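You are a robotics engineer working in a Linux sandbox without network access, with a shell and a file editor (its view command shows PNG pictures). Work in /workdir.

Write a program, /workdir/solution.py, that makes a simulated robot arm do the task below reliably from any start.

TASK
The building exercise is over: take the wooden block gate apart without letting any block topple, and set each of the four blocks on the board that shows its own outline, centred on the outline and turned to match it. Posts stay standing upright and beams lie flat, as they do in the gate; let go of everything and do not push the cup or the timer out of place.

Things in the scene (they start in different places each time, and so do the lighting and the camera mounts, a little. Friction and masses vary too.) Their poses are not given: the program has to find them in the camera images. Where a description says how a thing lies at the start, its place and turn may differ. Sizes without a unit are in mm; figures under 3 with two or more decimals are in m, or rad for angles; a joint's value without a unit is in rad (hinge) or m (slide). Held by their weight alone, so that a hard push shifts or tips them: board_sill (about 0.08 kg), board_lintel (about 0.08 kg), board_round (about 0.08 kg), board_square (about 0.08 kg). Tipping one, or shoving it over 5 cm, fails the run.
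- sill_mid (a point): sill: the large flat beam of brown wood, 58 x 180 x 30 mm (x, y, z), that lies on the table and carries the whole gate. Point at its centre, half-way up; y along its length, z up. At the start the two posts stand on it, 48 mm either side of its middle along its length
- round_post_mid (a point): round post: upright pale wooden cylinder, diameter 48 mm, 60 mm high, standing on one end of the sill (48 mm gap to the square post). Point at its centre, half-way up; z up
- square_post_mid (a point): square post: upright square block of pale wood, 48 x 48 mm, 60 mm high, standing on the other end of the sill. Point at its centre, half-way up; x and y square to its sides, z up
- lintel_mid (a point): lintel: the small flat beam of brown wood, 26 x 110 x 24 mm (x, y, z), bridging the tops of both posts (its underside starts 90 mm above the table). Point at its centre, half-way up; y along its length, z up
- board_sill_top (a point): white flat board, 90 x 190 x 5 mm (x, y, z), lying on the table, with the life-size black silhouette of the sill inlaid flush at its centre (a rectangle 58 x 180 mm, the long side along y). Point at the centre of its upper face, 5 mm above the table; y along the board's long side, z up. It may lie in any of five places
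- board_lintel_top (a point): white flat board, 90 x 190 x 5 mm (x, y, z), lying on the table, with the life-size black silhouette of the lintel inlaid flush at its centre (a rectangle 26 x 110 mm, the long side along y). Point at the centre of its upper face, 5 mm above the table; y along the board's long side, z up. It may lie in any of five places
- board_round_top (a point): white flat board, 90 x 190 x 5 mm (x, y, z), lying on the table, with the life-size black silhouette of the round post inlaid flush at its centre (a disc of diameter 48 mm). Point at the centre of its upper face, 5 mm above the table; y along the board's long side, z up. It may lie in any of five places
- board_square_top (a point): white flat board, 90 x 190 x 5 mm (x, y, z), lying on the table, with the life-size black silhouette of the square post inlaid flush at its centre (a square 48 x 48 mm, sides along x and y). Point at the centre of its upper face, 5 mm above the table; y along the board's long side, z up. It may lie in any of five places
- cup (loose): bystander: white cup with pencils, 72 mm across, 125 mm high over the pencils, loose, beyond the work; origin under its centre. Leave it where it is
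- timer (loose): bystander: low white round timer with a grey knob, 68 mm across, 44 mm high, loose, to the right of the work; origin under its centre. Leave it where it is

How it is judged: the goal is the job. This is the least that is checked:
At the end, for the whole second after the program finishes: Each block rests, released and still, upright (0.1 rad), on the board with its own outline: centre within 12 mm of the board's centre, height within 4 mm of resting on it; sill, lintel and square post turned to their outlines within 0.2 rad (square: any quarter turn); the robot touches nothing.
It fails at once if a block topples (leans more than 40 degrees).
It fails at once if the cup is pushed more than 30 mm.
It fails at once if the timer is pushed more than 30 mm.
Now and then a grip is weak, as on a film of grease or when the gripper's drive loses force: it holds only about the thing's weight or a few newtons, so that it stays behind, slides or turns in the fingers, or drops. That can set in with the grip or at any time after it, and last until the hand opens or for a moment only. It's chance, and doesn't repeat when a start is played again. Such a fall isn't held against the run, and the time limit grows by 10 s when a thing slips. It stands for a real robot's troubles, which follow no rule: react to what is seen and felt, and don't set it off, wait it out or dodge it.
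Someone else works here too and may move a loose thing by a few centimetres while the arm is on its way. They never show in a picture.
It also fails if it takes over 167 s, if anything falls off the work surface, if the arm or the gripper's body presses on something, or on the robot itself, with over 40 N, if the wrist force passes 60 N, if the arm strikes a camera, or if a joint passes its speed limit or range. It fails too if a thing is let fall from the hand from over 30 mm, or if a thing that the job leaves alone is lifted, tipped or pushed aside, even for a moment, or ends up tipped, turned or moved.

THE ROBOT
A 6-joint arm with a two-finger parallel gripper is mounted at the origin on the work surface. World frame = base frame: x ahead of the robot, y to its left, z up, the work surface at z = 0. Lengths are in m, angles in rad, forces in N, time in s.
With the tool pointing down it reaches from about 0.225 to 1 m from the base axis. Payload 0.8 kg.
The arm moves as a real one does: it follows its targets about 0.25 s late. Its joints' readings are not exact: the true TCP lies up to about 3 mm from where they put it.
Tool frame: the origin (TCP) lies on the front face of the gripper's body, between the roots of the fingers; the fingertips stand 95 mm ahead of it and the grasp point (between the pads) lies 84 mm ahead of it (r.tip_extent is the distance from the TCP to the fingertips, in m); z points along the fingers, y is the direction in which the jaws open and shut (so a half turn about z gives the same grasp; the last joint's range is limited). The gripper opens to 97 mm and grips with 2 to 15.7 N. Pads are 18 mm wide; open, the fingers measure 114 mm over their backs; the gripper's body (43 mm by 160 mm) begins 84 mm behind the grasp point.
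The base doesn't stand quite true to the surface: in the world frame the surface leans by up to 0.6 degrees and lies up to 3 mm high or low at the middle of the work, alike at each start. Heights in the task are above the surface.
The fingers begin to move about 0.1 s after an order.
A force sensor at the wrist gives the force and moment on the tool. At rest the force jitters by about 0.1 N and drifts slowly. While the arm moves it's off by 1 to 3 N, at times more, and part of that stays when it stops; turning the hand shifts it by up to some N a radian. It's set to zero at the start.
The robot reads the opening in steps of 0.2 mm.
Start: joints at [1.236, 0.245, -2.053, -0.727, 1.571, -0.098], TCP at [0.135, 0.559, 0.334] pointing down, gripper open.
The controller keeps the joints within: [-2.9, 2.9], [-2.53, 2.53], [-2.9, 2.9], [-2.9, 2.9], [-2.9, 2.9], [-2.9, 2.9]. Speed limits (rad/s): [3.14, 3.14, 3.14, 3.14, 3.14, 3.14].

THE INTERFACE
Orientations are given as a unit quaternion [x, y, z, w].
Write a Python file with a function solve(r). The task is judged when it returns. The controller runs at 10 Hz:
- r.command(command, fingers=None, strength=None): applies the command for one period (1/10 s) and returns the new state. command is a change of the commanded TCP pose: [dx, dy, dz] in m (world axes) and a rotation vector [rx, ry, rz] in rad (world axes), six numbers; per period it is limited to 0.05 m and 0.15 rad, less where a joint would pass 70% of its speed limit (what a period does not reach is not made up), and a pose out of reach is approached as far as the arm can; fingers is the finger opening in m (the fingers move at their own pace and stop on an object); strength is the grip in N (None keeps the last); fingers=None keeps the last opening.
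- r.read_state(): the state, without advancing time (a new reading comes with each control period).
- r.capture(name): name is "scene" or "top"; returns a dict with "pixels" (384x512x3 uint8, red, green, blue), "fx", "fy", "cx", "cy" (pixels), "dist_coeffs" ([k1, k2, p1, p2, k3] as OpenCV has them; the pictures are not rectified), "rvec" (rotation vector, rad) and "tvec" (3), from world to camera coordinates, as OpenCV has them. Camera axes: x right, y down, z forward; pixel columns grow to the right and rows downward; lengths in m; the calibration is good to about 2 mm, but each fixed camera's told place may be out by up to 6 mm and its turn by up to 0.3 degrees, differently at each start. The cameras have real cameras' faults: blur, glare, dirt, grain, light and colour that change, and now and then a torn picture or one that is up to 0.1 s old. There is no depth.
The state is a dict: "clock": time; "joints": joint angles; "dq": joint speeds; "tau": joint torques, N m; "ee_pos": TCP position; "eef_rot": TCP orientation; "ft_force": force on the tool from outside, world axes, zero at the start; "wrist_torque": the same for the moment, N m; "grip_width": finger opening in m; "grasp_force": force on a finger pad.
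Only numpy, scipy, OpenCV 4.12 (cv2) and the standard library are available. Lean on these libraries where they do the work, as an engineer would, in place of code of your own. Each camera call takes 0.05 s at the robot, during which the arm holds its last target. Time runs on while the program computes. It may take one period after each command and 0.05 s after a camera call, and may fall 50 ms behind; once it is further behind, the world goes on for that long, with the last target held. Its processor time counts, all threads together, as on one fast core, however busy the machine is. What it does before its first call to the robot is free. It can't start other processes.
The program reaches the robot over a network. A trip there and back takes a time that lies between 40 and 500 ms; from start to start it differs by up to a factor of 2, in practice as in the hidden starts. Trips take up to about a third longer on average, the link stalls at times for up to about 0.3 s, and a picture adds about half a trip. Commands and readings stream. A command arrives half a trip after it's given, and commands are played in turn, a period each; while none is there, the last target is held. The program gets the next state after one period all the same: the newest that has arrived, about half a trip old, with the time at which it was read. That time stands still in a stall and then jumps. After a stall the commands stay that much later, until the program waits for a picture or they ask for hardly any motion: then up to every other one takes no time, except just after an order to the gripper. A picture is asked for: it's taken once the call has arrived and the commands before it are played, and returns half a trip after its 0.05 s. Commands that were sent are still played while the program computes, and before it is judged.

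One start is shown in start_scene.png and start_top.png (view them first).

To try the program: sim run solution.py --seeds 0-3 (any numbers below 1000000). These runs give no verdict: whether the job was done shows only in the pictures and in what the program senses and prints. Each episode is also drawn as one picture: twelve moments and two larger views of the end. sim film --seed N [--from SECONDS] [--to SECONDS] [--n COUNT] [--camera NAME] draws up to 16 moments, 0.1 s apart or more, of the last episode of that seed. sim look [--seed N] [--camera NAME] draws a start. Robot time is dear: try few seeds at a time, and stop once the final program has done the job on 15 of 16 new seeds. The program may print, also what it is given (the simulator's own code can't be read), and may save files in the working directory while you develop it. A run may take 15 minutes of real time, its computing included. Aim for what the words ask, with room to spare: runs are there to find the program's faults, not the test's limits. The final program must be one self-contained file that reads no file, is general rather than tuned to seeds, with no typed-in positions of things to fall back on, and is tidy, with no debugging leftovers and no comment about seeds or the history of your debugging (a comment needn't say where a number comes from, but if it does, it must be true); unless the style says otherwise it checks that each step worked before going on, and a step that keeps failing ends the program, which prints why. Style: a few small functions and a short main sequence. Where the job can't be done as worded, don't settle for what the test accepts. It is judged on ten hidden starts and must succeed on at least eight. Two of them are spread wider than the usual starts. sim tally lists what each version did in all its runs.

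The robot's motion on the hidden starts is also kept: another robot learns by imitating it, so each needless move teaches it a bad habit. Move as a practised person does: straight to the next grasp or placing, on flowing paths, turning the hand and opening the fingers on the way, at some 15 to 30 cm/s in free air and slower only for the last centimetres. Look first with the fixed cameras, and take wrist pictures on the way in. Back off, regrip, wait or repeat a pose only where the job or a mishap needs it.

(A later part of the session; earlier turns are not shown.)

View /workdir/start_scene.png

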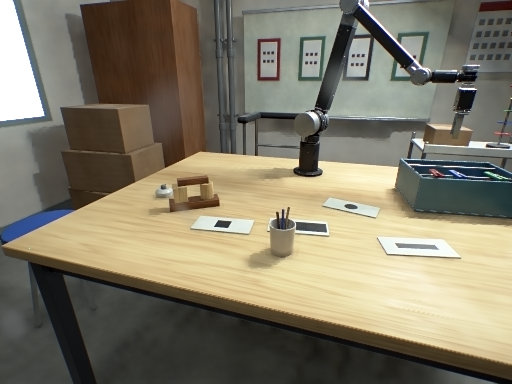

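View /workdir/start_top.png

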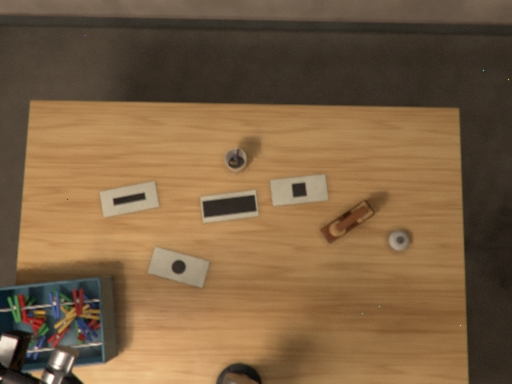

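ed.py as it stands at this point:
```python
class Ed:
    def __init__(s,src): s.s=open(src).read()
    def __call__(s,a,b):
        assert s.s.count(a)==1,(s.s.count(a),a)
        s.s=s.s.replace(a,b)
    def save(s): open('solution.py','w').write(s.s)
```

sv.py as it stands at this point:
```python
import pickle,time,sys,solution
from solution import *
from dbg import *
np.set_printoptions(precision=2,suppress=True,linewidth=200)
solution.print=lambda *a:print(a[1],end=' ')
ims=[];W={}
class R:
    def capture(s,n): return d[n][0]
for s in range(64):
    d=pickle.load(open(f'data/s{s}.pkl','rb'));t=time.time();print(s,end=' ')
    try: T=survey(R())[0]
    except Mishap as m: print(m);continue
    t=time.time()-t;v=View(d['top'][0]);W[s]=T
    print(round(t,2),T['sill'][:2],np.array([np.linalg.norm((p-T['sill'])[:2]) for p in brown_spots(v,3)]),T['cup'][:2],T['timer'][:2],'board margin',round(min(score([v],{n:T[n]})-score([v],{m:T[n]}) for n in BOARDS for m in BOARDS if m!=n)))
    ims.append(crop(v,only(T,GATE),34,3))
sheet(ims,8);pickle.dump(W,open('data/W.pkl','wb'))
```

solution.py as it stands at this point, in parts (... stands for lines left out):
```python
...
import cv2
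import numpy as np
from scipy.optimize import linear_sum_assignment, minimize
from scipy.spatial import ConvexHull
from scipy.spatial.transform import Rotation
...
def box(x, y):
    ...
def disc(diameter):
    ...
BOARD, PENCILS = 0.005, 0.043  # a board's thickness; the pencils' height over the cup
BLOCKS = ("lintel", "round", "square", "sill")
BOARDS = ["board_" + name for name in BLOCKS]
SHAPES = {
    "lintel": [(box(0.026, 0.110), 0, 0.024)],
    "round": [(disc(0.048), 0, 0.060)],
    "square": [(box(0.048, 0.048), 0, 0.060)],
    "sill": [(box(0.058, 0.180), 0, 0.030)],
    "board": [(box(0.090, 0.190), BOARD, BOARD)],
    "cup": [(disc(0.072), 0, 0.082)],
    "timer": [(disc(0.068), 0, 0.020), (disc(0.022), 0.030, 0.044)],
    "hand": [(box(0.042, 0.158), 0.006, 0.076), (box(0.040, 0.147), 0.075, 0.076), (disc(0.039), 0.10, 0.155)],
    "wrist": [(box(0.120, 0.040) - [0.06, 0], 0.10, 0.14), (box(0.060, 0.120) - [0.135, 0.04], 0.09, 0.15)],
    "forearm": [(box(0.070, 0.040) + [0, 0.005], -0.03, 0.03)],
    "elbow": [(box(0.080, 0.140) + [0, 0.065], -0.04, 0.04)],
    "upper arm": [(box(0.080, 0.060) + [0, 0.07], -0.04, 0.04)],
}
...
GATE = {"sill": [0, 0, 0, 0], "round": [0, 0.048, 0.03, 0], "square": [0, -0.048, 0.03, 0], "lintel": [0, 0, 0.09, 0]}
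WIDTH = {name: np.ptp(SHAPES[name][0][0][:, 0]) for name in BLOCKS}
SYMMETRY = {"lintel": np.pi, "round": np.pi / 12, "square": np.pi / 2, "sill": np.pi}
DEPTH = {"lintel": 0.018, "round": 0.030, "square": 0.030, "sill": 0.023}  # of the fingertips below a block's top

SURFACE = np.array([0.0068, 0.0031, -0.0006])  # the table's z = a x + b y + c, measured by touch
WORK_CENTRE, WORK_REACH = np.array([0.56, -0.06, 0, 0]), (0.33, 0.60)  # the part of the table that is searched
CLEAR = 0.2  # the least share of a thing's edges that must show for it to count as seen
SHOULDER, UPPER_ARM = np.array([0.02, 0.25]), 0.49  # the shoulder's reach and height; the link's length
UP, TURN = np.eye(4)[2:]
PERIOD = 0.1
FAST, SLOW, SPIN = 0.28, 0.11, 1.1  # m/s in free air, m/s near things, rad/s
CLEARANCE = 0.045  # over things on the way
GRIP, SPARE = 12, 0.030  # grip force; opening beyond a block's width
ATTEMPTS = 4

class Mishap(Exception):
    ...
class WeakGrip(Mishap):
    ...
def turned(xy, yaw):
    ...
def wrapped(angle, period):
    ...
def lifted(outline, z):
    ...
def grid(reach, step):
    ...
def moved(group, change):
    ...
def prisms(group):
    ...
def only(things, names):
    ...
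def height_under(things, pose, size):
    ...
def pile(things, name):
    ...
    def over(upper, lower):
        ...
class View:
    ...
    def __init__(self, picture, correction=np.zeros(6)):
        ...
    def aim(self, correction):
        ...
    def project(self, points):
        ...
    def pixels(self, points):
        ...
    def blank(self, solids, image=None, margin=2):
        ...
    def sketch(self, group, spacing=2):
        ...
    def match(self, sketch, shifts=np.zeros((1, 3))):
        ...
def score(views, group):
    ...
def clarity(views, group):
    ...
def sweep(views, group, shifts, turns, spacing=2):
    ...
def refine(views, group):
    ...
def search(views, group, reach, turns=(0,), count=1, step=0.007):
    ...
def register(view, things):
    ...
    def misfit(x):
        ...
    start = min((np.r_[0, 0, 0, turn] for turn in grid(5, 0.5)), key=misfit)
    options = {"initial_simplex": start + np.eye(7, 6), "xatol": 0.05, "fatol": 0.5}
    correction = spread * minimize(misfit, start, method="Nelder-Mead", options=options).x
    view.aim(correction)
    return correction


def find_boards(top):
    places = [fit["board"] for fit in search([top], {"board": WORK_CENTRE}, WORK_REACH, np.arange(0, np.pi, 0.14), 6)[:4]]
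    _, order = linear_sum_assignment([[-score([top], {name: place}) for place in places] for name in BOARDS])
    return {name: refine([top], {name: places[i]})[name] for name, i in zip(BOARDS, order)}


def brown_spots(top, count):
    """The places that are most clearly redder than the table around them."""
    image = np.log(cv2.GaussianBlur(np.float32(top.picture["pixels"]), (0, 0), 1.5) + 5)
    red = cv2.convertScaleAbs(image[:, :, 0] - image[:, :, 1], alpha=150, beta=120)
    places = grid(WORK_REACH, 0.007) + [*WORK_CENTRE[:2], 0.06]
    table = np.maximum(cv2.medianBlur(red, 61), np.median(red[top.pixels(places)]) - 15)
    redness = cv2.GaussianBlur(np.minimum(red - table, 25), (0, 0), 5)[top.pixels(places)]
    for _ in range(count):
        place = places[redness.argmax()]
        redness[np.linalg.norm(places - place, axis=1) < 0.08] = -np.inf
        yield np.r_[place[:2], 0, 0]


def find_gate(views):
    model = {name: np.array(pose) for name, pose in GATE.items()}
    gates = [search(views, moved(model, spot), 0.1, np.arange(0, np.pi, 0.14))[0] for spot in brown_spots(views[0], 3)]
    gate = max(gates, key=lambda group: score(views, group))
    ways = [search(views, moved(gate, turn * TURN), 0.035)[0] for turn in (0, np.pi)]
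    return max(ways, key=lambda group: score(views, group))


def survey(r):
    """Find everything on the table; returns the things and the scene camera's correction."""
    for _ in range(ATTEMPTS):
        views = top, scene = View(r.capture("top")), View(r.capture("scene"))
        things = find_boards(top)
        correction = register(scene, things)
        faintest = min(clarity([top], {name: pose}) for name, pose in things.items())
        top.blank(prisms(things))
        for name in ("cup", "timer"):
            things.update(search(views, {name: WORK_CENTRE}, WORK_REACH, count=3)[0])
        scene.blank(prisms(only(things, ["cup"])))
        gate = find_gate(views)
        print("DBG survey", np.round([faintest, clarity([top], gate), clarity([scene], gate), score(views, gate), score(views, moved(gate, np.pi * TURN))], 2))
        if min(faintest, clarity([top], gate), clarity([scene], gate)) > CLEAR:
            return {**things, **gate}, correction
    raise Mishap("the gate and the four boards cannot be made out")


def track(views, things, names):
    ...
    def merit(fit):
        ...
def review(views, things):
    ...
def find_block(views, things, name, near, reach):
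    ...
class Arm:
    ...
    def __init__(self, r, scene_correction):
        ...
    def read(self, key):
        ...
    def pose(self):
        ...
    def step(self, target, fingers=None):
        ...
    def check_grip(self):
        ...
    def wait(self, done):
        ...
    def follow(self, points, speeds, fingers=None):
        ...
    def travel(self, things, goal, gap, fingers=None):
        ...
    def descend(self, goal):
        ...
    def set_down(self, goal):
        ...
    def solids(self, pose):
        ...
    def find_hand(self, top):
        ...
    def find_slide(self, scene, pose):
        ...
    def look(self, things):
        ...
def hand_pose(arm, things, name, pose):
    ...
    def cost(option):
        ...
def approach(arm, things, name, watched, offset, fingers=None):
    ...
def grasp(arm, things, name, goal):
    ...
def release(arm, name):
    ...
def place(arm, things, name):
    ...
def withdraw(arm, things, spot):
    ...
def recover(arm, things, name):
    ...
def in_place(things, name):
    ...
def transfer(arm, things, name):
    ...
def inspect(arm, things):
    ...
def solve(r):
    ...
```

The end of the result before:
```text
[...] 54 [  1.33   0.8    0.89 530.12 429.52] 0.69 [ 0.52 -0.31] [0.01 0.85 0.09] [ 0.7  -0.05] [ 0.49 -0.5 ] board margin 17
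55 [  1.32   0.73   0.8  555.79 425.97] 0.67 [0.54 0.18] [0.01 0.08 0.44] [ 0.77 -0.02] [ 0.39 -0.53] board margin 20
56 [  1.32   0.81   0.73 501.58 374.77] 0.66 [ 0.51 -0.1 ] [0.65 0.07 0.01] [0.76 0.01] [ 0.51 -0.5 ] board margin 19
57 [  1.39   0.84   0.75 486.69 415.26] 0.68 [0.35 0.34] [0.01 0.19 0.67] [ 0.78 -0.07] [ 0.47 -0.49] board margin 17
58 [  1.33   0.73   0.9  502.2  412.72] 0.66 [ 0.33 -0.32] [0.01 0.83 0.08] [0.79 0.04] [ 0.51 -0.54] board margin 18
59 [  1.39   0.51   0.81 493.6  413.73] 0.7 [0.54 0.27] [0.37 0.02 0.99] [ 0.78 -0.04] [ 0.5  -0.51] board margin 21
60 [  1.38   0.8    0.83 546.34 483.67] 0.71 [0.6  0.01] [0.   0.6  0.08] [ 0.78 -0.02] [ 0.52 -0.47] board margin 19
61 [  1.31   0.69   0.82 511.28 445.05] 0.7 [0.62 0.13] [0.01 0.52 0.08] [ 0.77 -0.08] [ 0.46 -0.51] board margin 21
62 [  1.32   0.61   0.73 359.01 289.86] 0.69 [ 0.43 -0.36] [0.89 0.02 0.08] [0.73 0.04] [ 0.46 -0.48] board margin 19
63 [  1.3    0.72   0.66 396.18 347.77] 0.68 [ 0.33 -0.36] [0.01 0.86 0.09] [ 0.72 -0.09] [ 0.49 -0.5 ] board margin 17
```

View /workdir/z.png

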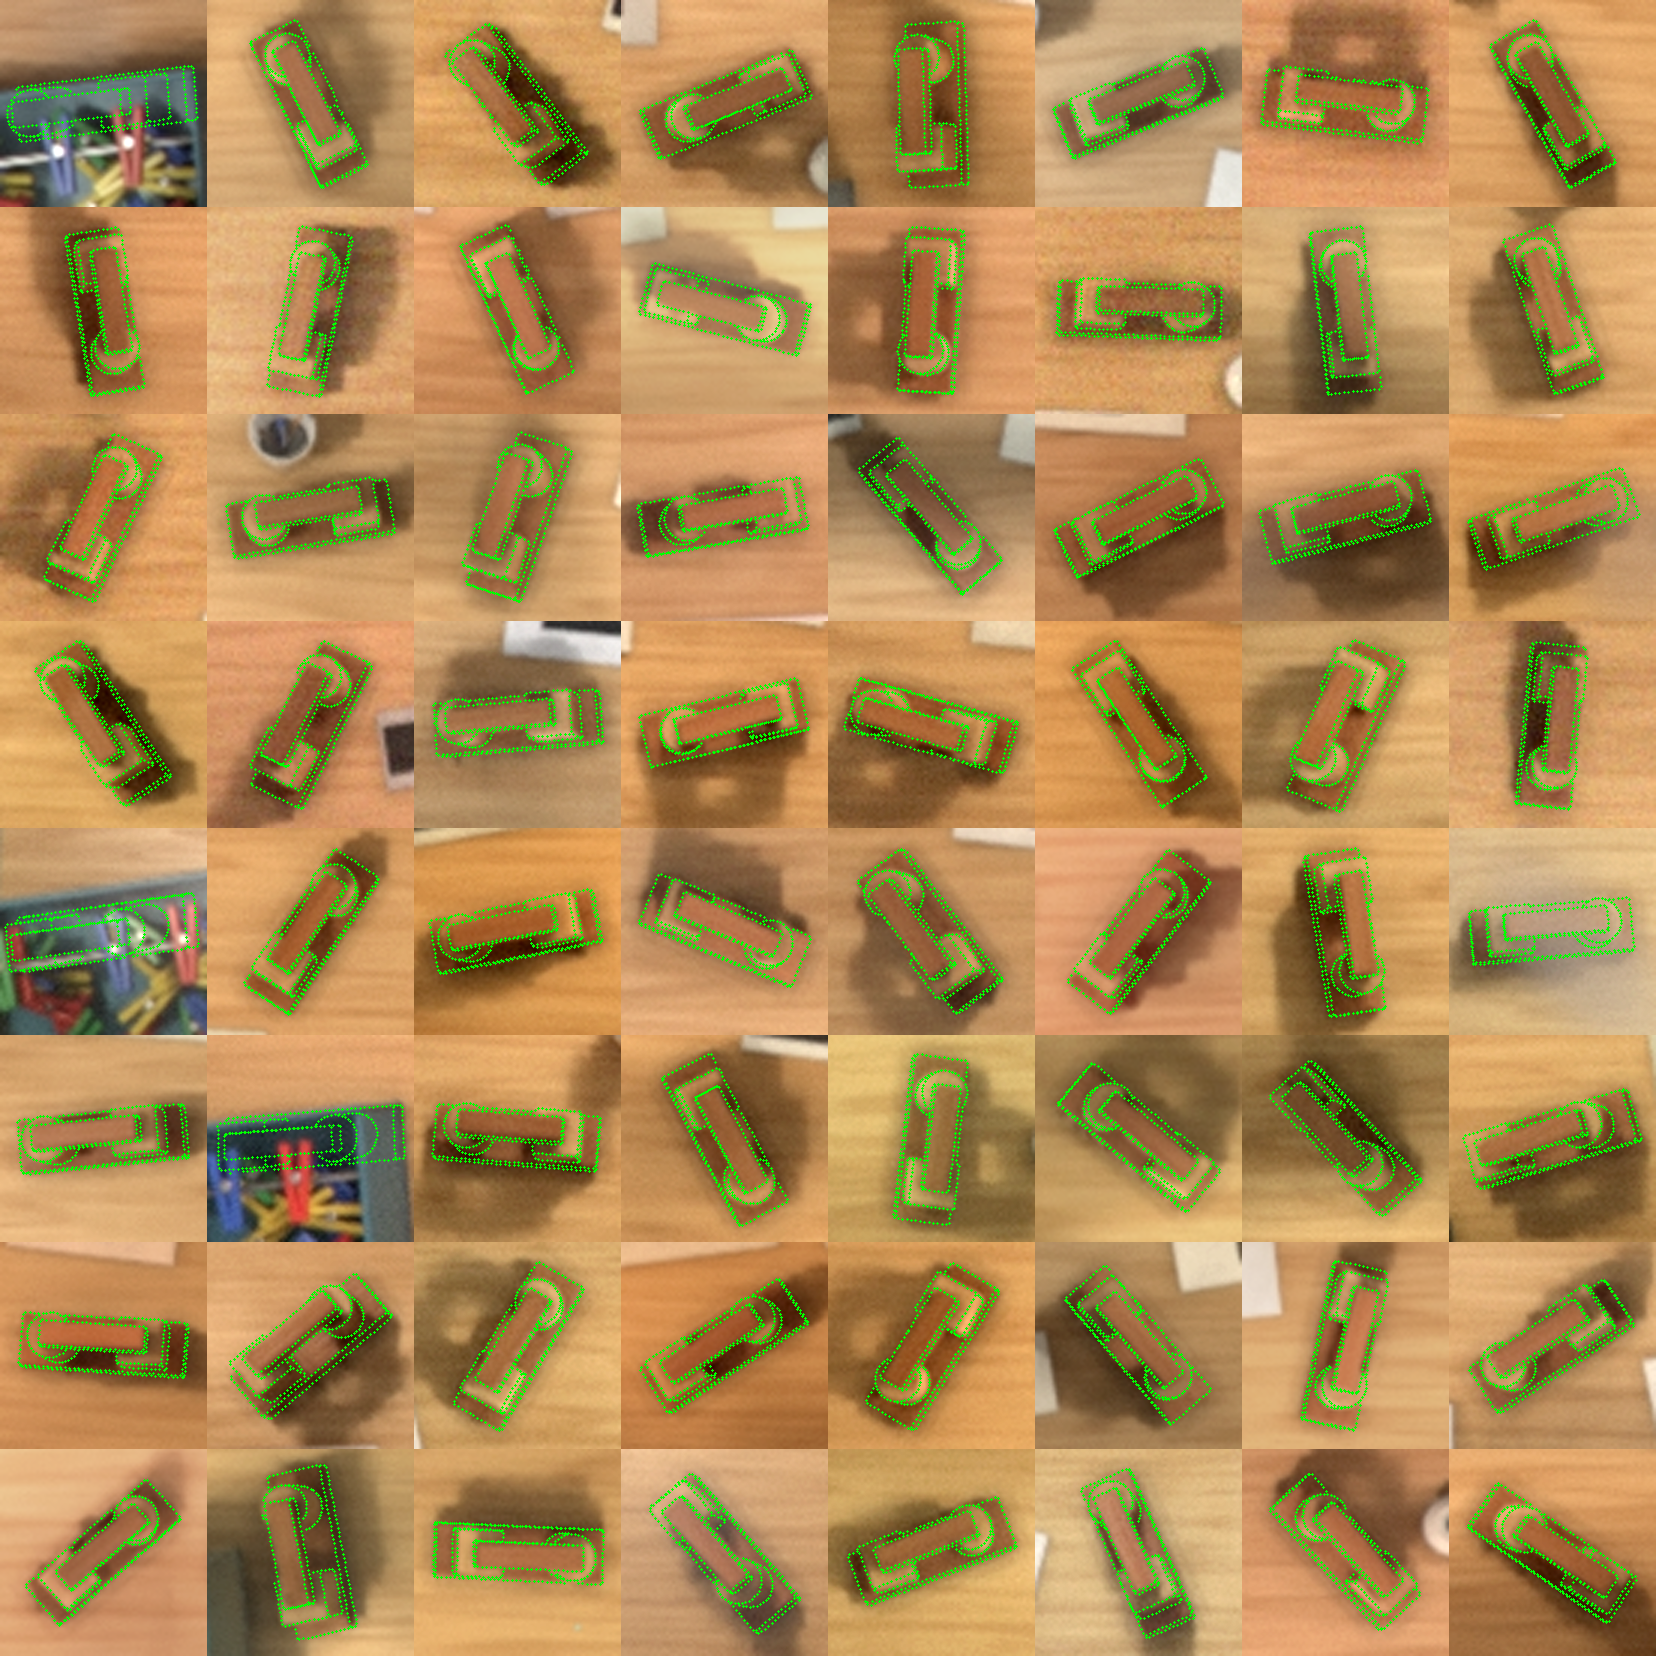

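```bash
cd /workdir; python3 -c "
import pickle,cv2,numpy as np
D=[pickle.load(open(f'data/s{s}.pkl','rb')) for s in (32,41,45)]
cv2.imwrite('z.png',cv2.resize(np.vstack([np.hstack([d[n][0]['pixels'][:,:,::-1] for d in D]) for n in ('top','scene')]),None,fx=1.3,fy=1.3))"
```

View /workdir/z.png

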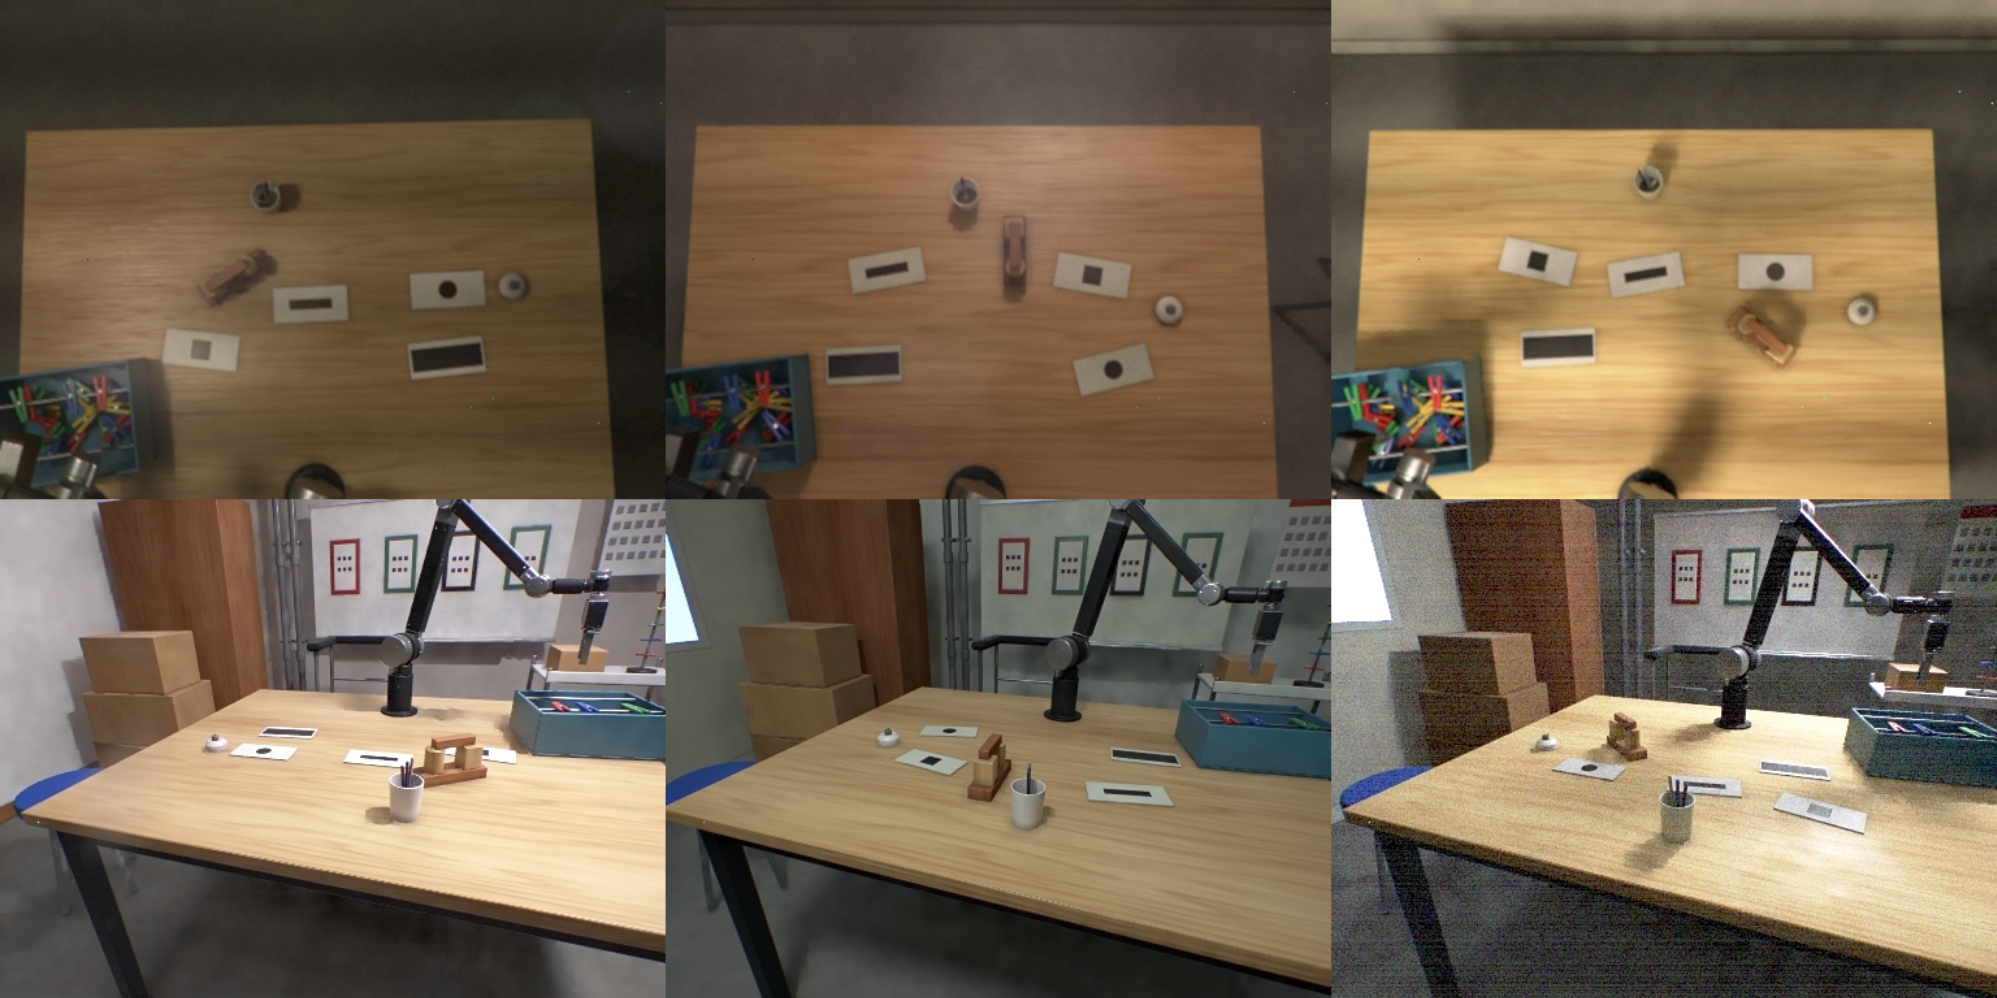

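```bash
cd /workdir; cp solution.py v6.py; cat > edit6.py <<'E'
from ed import Ed
rep=Ed('v6.py');s=rep.s
rep(s[s.index('def find_boards('):s.index('def survey(')],'''def find_boards(top):
    places = [fit[shape] for shape, count in (("board", 4), ("board_sill", 1))  # the sill's board has little white
              for fit in search([top], {shape: WORK_CENTRE}, WORK_REACH, HALF_TURN, count)]
    _, order = linear_sum_assignment([[-score([top], {name: place}) for place in places] for name in BOARDS])
    return {name: refine([top], {name: places[i]})[name] for name, i in zip(BOARDS, order)}


def find_gate(views):
    model = {name: np.array(pose) for name, pose in GATE.items()}
    beams = search(views, moved(only(model, ["sill", "lintel"]), WORK_CENTRE), WORK_REACH, HALF_TURN, 4)
    gate = max((moved(model, fit["sill"]) for fit in beams), key=lambda group: score(views, group))
    ways = [search(views, moved(gate, turn * TURN), 0.05, step=0.005)[0] for turn in (0, np.pi)]
    print("DBG gate", np.round([score(views, b) for b in beams]))
    return max(ways, key=lambda group: score(views, group))


def blank_blue(view):
    """Clear the edges of blue clutter, which could pass for a beam's."""
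    red, _, blue = cv2.split(cv2.GaussianBlur(np.float32(view.picture["pixels"]), (0, 0), 1))
    view.edges[cv2.GaussianBlur(np.float32(blue > 1.2 * red), (0, 0), 6) > 0.12] = 0


''')
rep('''        things = find_boards(top)\n''','''        blank_blue(top)\n        things = find_boards(top)\n''')
rep('''UP, TURN =''','''HALF_TURN = np.arange(0, np.pi, 0.14)\nUP, TURN =''')
rep.save()
E
python3 edit6.py; sed -i 's/np.array(\[np.linalg.norm((p-T\[.sill.\])\[:2\]) for p in brown_spots(v,3)\]),//' sv.py;  OMP_NUM_THREADS=1 python3 sv.py
```

View /workdir/z.png

```text
0 [304. 152. 149. 115.] [  1.38   0.63   0.68 419.44 364.33] 1.48 [0.56 0.24] [0.74 0.04] [ 0.49 -0.52] board margin 20
1 [303. 247. 231. 185.] [  1.33   0.76   0.71 423.73 354.3 ] 1.16 [ 0.59 -0.05] [ 0.78 -0.04] [ 0.39 -0.46] board margin 15
2 [406. 188. 187. 165.] [  1.25   0.48   0.91 526.39 450.21] 1.14 [0.53 0.35] [ 0.73 -0.02] [ 0.46 -0.45] board margin 16
3 [402. 237. 189. 179.] [  1.27   0.62   1.01 536.94 492.95] 1.13 [ 0.52 -0.33] [ 0.77 -0.04] [ 0.45 -0.46] board margin 20
4 [306. 231. 213. 191.] [  1.29   0.73   0.86 483.1  406.19] 1.14 [0.43 0.33] [0.76 0.03] [ 0.47 -0.46] board margin 17
5 [430. 288. 199. 183.] [  1.38   0.8    0.82 531.8  498.55] 1.2 [ 0.59 -0.15] [ 0.68 -0.01] [ 0.53 -0.51] board margin 18
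6 [333. 147. 135. 121.] [  1.18   0.54   0.9  513.7  375.63] 1.15 [ 0.65 -0.2 ] [0.79 0.09] [ 0.46 -0.51] board margin 16
7 [344. 215. 215. 208.] [  1.34   0.78   0.87 467.99 390.14] 1.2 [ 0.56 -0.09] [0.76 0.01] [ 0.47 -0.49] board margin 16
8 [283. 248. 225. 203.] [  1.26   0.66   0.77 426.66 344.95] 1.16 [ 0.63 -0.21] [ 0.78 -0.02] [ 0.39 -0.5 ] board margin 16
9 [215. 183. 180. 159.] [  1.21   0.29   0.82 308.07 238.09] 1.15 [0.48 0.06] [ 0.73 -0.04] [ 0.45 -0.49] board margin 17
10 [262. 248. 245. 196.] [  1.27   0.71   0.73 381.45 328.85] 1.14 [ 0.48 -0.13] [ 0.75 -0.07] [ 0.5  -0.48] board margin 21
11 [409. 253. 233. 210.] [  1.3    0.67   0.93 571.77 476.18] 1.14 [0.44 0.17] [ 0.74 -0.  ] [ 0.46 -0.48] board margin 20
12 [325. 285. 268. 178.] [  1.38   0.72   0.78 445.52 379.27] 1.14 [0.51 0.1 ] [0.79 0.02] [ 0.49 -0.52] board margin 17
13 [336. 211. 172. 168.] [  1.19   0.44   0.84 427.98 371.27] 1.13 [ 0.6  -0.32] [0.73 0.06] [ 0.51 -0.46] board margin 22
14 [228. 174. 173. 160.] [  1.34   0.55   0.51 293.8  253.53] 1.13 [ 0.48 -0.18] [0.75 0.07] [ 0.49 -0.5 ] board margin 17
15 [276. 234. 219. 173.] [  1.4    0.63   0.81 388.29 335.09] 1.13 [ 0.56 -0.02] [ 0.71 -0.04] [ 0.44 -0.48] board margin 18
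16 [280. 269. 207. 180.] [  1.28   0.58   0.74 365.03 312.07] 1.13 [0.6  0.06] [0.75 0.07] [ 0.47 -0.54] board margin 15
17 [384. 194. 182. 169.] [  1.29   0.77   0.92 520.63 481.9 ] 1.14 [ 0.62 -0.04] [ 0.72 -0.01] [ 0.45 -0.48] board margin 18
18 [332. 249. 246. 230.] [  1.33   0.76   0.79 505.23 425.59] 1.15 [0.6  0.24] [ 0.79 -0.01] [ 0.46 -0.53] board margin 15
19 [368. 251. 250. 158.] [  1.32   0.58   0.86 469.87 410.5 ] 1.13 [ 0.55 -0.31] [0.81 0.01] [ 0.48 -0.49] board margin 15
20 [333. 261. 240. 218.] [  1.28   0.67   0.86 468.66 357.34] 1.13 [ 0.58 -0.06] [ 0.81 -0.06] [ 0.45 -0.52] board margin 18
21 [328. 228. 208. 150.] [  1.35   0.59   0.66 414.15 402.66] 1.15 [ 0.56 -0.2 ] [0.89 0.05] [ 0.45 -0.55] board margin 20
22 [397. 251. 220. 187.] [  1.32   0.63   0.89 513.66 468.37] 1.17 [ 0.56 -0.12] [ 0.78 -0.05] [ 0.37 -0.58] board margin 16
23 [359. 251. 209. 151.] [  1.34   0.46   0.91 442.07 405.91] 1.17 [ 0.5  -0.35] [ 0.77 -0.06] [ 0.49 -0.5 ] board margin 21
24 [470. 185. 182. 154.] [  1.39   0.74   0.85 591.62 504.48] 1.16 [0.53 0.31] [ 0.74 -0.02] [ 0.51 -0.5 ] board margin 16
25 [335. 149. 145. 136.] [  1.19   0.65   0.75 472.43 393.22] 1.19 [0.6 0.2] [ 0.71 -0.01] [ 0.54 -0.52] board margin 20
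26 [446. 266. 226. 186.] [  1.33   0.57   0.96 616.55 515.86] 1.22 [0.55 0.29] [0.8  0.02] [ 0.43 -0.53] board margin 15
27 [359. 262. 176. 166.] [  1.35   0.61   0.89 476.06 431.6 ] 1.19 [ 0.45 -0.15] [ 0.78 -0.08] [ 0.53 -0.5 ] board margin 18
28 [473. 273. 248. 197.] [  1.33   0.72   0.92 599.57 554.6 ] 1.18 [0.42 0.27] [0.75 0.11] [ 0.51 -0.5 ] board margin 23
29 [263. 192. 185. 162.] [  1.34   0.79   0.57 390.58 311.14] 1.18 [ 0.51 -0.07] [ 0.75 -0.02] [ 0.49 -0.52] board margin 20
30 [394. 199. 198. 195.] [  1.36   0.83   0.82 567.25 469.78] 1.17 [0.61 0.24] [ 0.73 -0.02] [ 0.44 -0.46] board margin 18
31 [275. 213. 212. 177.] [  1.19   0.53   0.78 383.15 300.06] 1.13 [ 0.51 -0.28] [0.8  0.04] [ 0.52 -0.5 ] board margin 16
32 [351. 218. 184. 152.] [  1.37   0.53   0.88 479.06 387.18] 1.12 [0.54 0.21] [0.74 0.12] [ 0.5 -0.5] board margin 24
33 [386. 197. 185. 180.] [  1.34   0.87   0.84 521.1  431.53] 1.14 [ 0.58 -0.  ] [0.75 0.03] [ 0.49 -0.47] board margin 23
34 [466. 277. 230. 197.] [  1.33   0.73   0.91 581.51 509.48] 1.16 [0.45 0.18] [ 0.76 -0.05] [ 0.39 -0.5 ] board margin 18
35 [280. 245. 234. 147.] [  1.36   0.64   0.67 412.91 317.86] 1.15 [ 0.52 -0.18] [0.78 0.08] [ 0.4  -0.51] board margin 19
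36 [411. 258. 250. 226.] [  1.37   0.75   0.94 572.19 477.18] 1.19 [0.42 0.27] [0.75 0.04] [ 0.44 -0.53] board margin 23
37 [323. 285. 237. 202.] [  1.36   0.71   0.78 455.04 365.27] 1.22 [0.45 0.06] [0.72 0.05] [ 0.43 -0.46] board margin 18
38 [286. 236. 215. 165.] [  1.34   0.73   0.59 397.03 324.16] 1.22 [ 0.54 -0.33] [0.75 0.05] [ 0.51 -0.52] board margin 19
39 [278. 276. 246. 224.] [  1.39   0.35   0.73 372.98 319.53] 1.22 [ 0.56 -0.19] [0.72 0.04] [ 0.49 -0.45] board margin 21
40 [513. 318. 250. 201.] [  1.36   0.72   0.98 645.83 596.76] 1.21 [0.51 0.25] [ 0.75 -0.07] [ 0.48 -0.52] board margin 20
41 [393. 240. 238. 237.] [  1.37   0.64   0.93 497.27 449.3 ] 1.25 [ 0.61 -0.09] [0.74 0.03] [ 0.46 -0.48] board margin 25
42 [471. 250. 201. 186.] [  1.35   0.67   0.98 616.98 553.  ] 1.25 [0.6  0.06] [ 0.73 -0.07] [ 0.47 -0.48] board margin 22
43 [289. 280. 189. 172.] [  1.29   0.68   0.77 379.75 333.37] 1.23 [ 0.4  -0.24] [0.75 0.01] [ 0.5  -0.53] board margin 17
44 [298. 245. 207. 166.] [  1.3    0.7    0.8  426.42 332.3 ] 1.23 [ 0.42 -0.3 ] [0.78 0.04] [ 0.4  -0.45] board margin 18
45 [236. 153. 117. 114.] [  1.2    0.61   0.48 315.45 250.47] 1.23 [ 0.41 -0.29] [ 0.8  -0.01] [ 0.47 -0.55] board margin 17
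46 [394. 266. 209. 191.] [  1.27   0.62   0.86 581.61 443.61] 1.22 [0.58 0.29] [ 0.77 -0.05] [ 0.45 -0.53] board margin 18
47 [376. 191. 179. 169.] [  1.27   0.54   0.92 536.19 432.51] 1.24 [0.44 0.32] [0.75 0.03] [ 0.51 -0.49] board margin 20
48 [461. 260. 240. 195.] [  1.34   0.83   0.67 539.54 506.85] 1.24 [0.55 0.12] [0.81 0.03] [ 0.47 -0.49] board margin 22
49 [385. 175. 159. 142.] [  1.3    0.59   0.77 529.83 457.45] 1.26 [0.64 0.28] [0.74 0.02] [ 0.51 -0.46] board margin 18
50 [315. 289. 270. 240.] [  1.33   0.67   0.83 461.51 369.92] 1.24 [ 0.52 -0.01] [0.76 0.  ] [ 0.54 -0.49] board margin 16
51 [407. 294. 192. 164.] [  1.32   0.73   0.78 516.98 423.56] 1.22 [0.44 0.17] [0.73 0.01] [ 0.44 -0.44] board margin 19
52 [386. 285. 233. 140.] [  1.36   0.8    0.89 553.28 441.51] 1.23 [0.55 0.17] [ 0.79 -0.04] [ 0.48 -0.52] board margin 16
53 [285. 199. 199. 151.] [  1.38   0.62   0.72 390.95 324.22] 1.21 [ 0.5  -0.14] [0.7  0.03] [ 0.47 -0.46] board margin 20
54 [399. 227. 202. 177.] [  1.33   0.8    0.91 529.4  426.49] 1.2 [ 0.52 -0.31] [ 0.7  -0.06] [ 0.49 -0.5 ] board margin 17
55 [387. 238. 225. 178.] [  1.32   0.74   0.8  554.58 430.39] 1.21 [0.54 0.18] [ 0.77 -0.02] [ 0.39 -0.53] board margin 20
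56 [354. 246. 230. 202.] [  1.32   0.81   0.73 499.65 373.65] 1.26 [ 0.51 -0.1 ] [0.76 0.01] [ 0.51 -0.5 ] board margin 19
57 [326. 207. 200. 156.] [  1.39   0.83   0.75 487.09 408.75] 1.25 [0.35 0.34] [ 0.78 -0.07] [ 0.47 -0.49] board margin 17
58 [351. 241. 179. 175.] [  1.33   0.73   0.92 500.97 410.4 ] 1.26 [ 0.33 -0.32] [0.79 0.04] [ 0.51 -0.54] board margin 18
59 [404. 219. 160. 152.] [  1.39   0.51   0.81 493.6  413.73] 1.22 [0.54 0.27] [ 0.78 -0.04] [ 0.5  -0.51] board margin 21
60 [397. 272. 220. 213.] [  1.38   0.79   0.84 546.75 483.7 ] 1.22 [0.6  0.01] [ 0.78 -0.02] [ 0.52 -0.47] board margin 19
61 [398. 231. 198. 156.] [  1.31   0.68   0.82 507.31 445.9 ] 1.27 [0.62 0.13] [ 0.77 -0.08] [ 0.46 -0.51] board margin 21
62 [256. 245. 214. 202.] [  1.32   0.61   0.74 364.39 296.96] 1.22 [ 0.43 -0.36] [0.73 0.04] [ 0.46 -0.48] board margin 19
63 [290. 261. 238. 223.] [  1.3    0.72   0.66 396.67 345.6 ] 1.22 [ 0.33 -0.36] [ 0.72 -0.09] [ 0.49 -0.5 ] board margin 17
```

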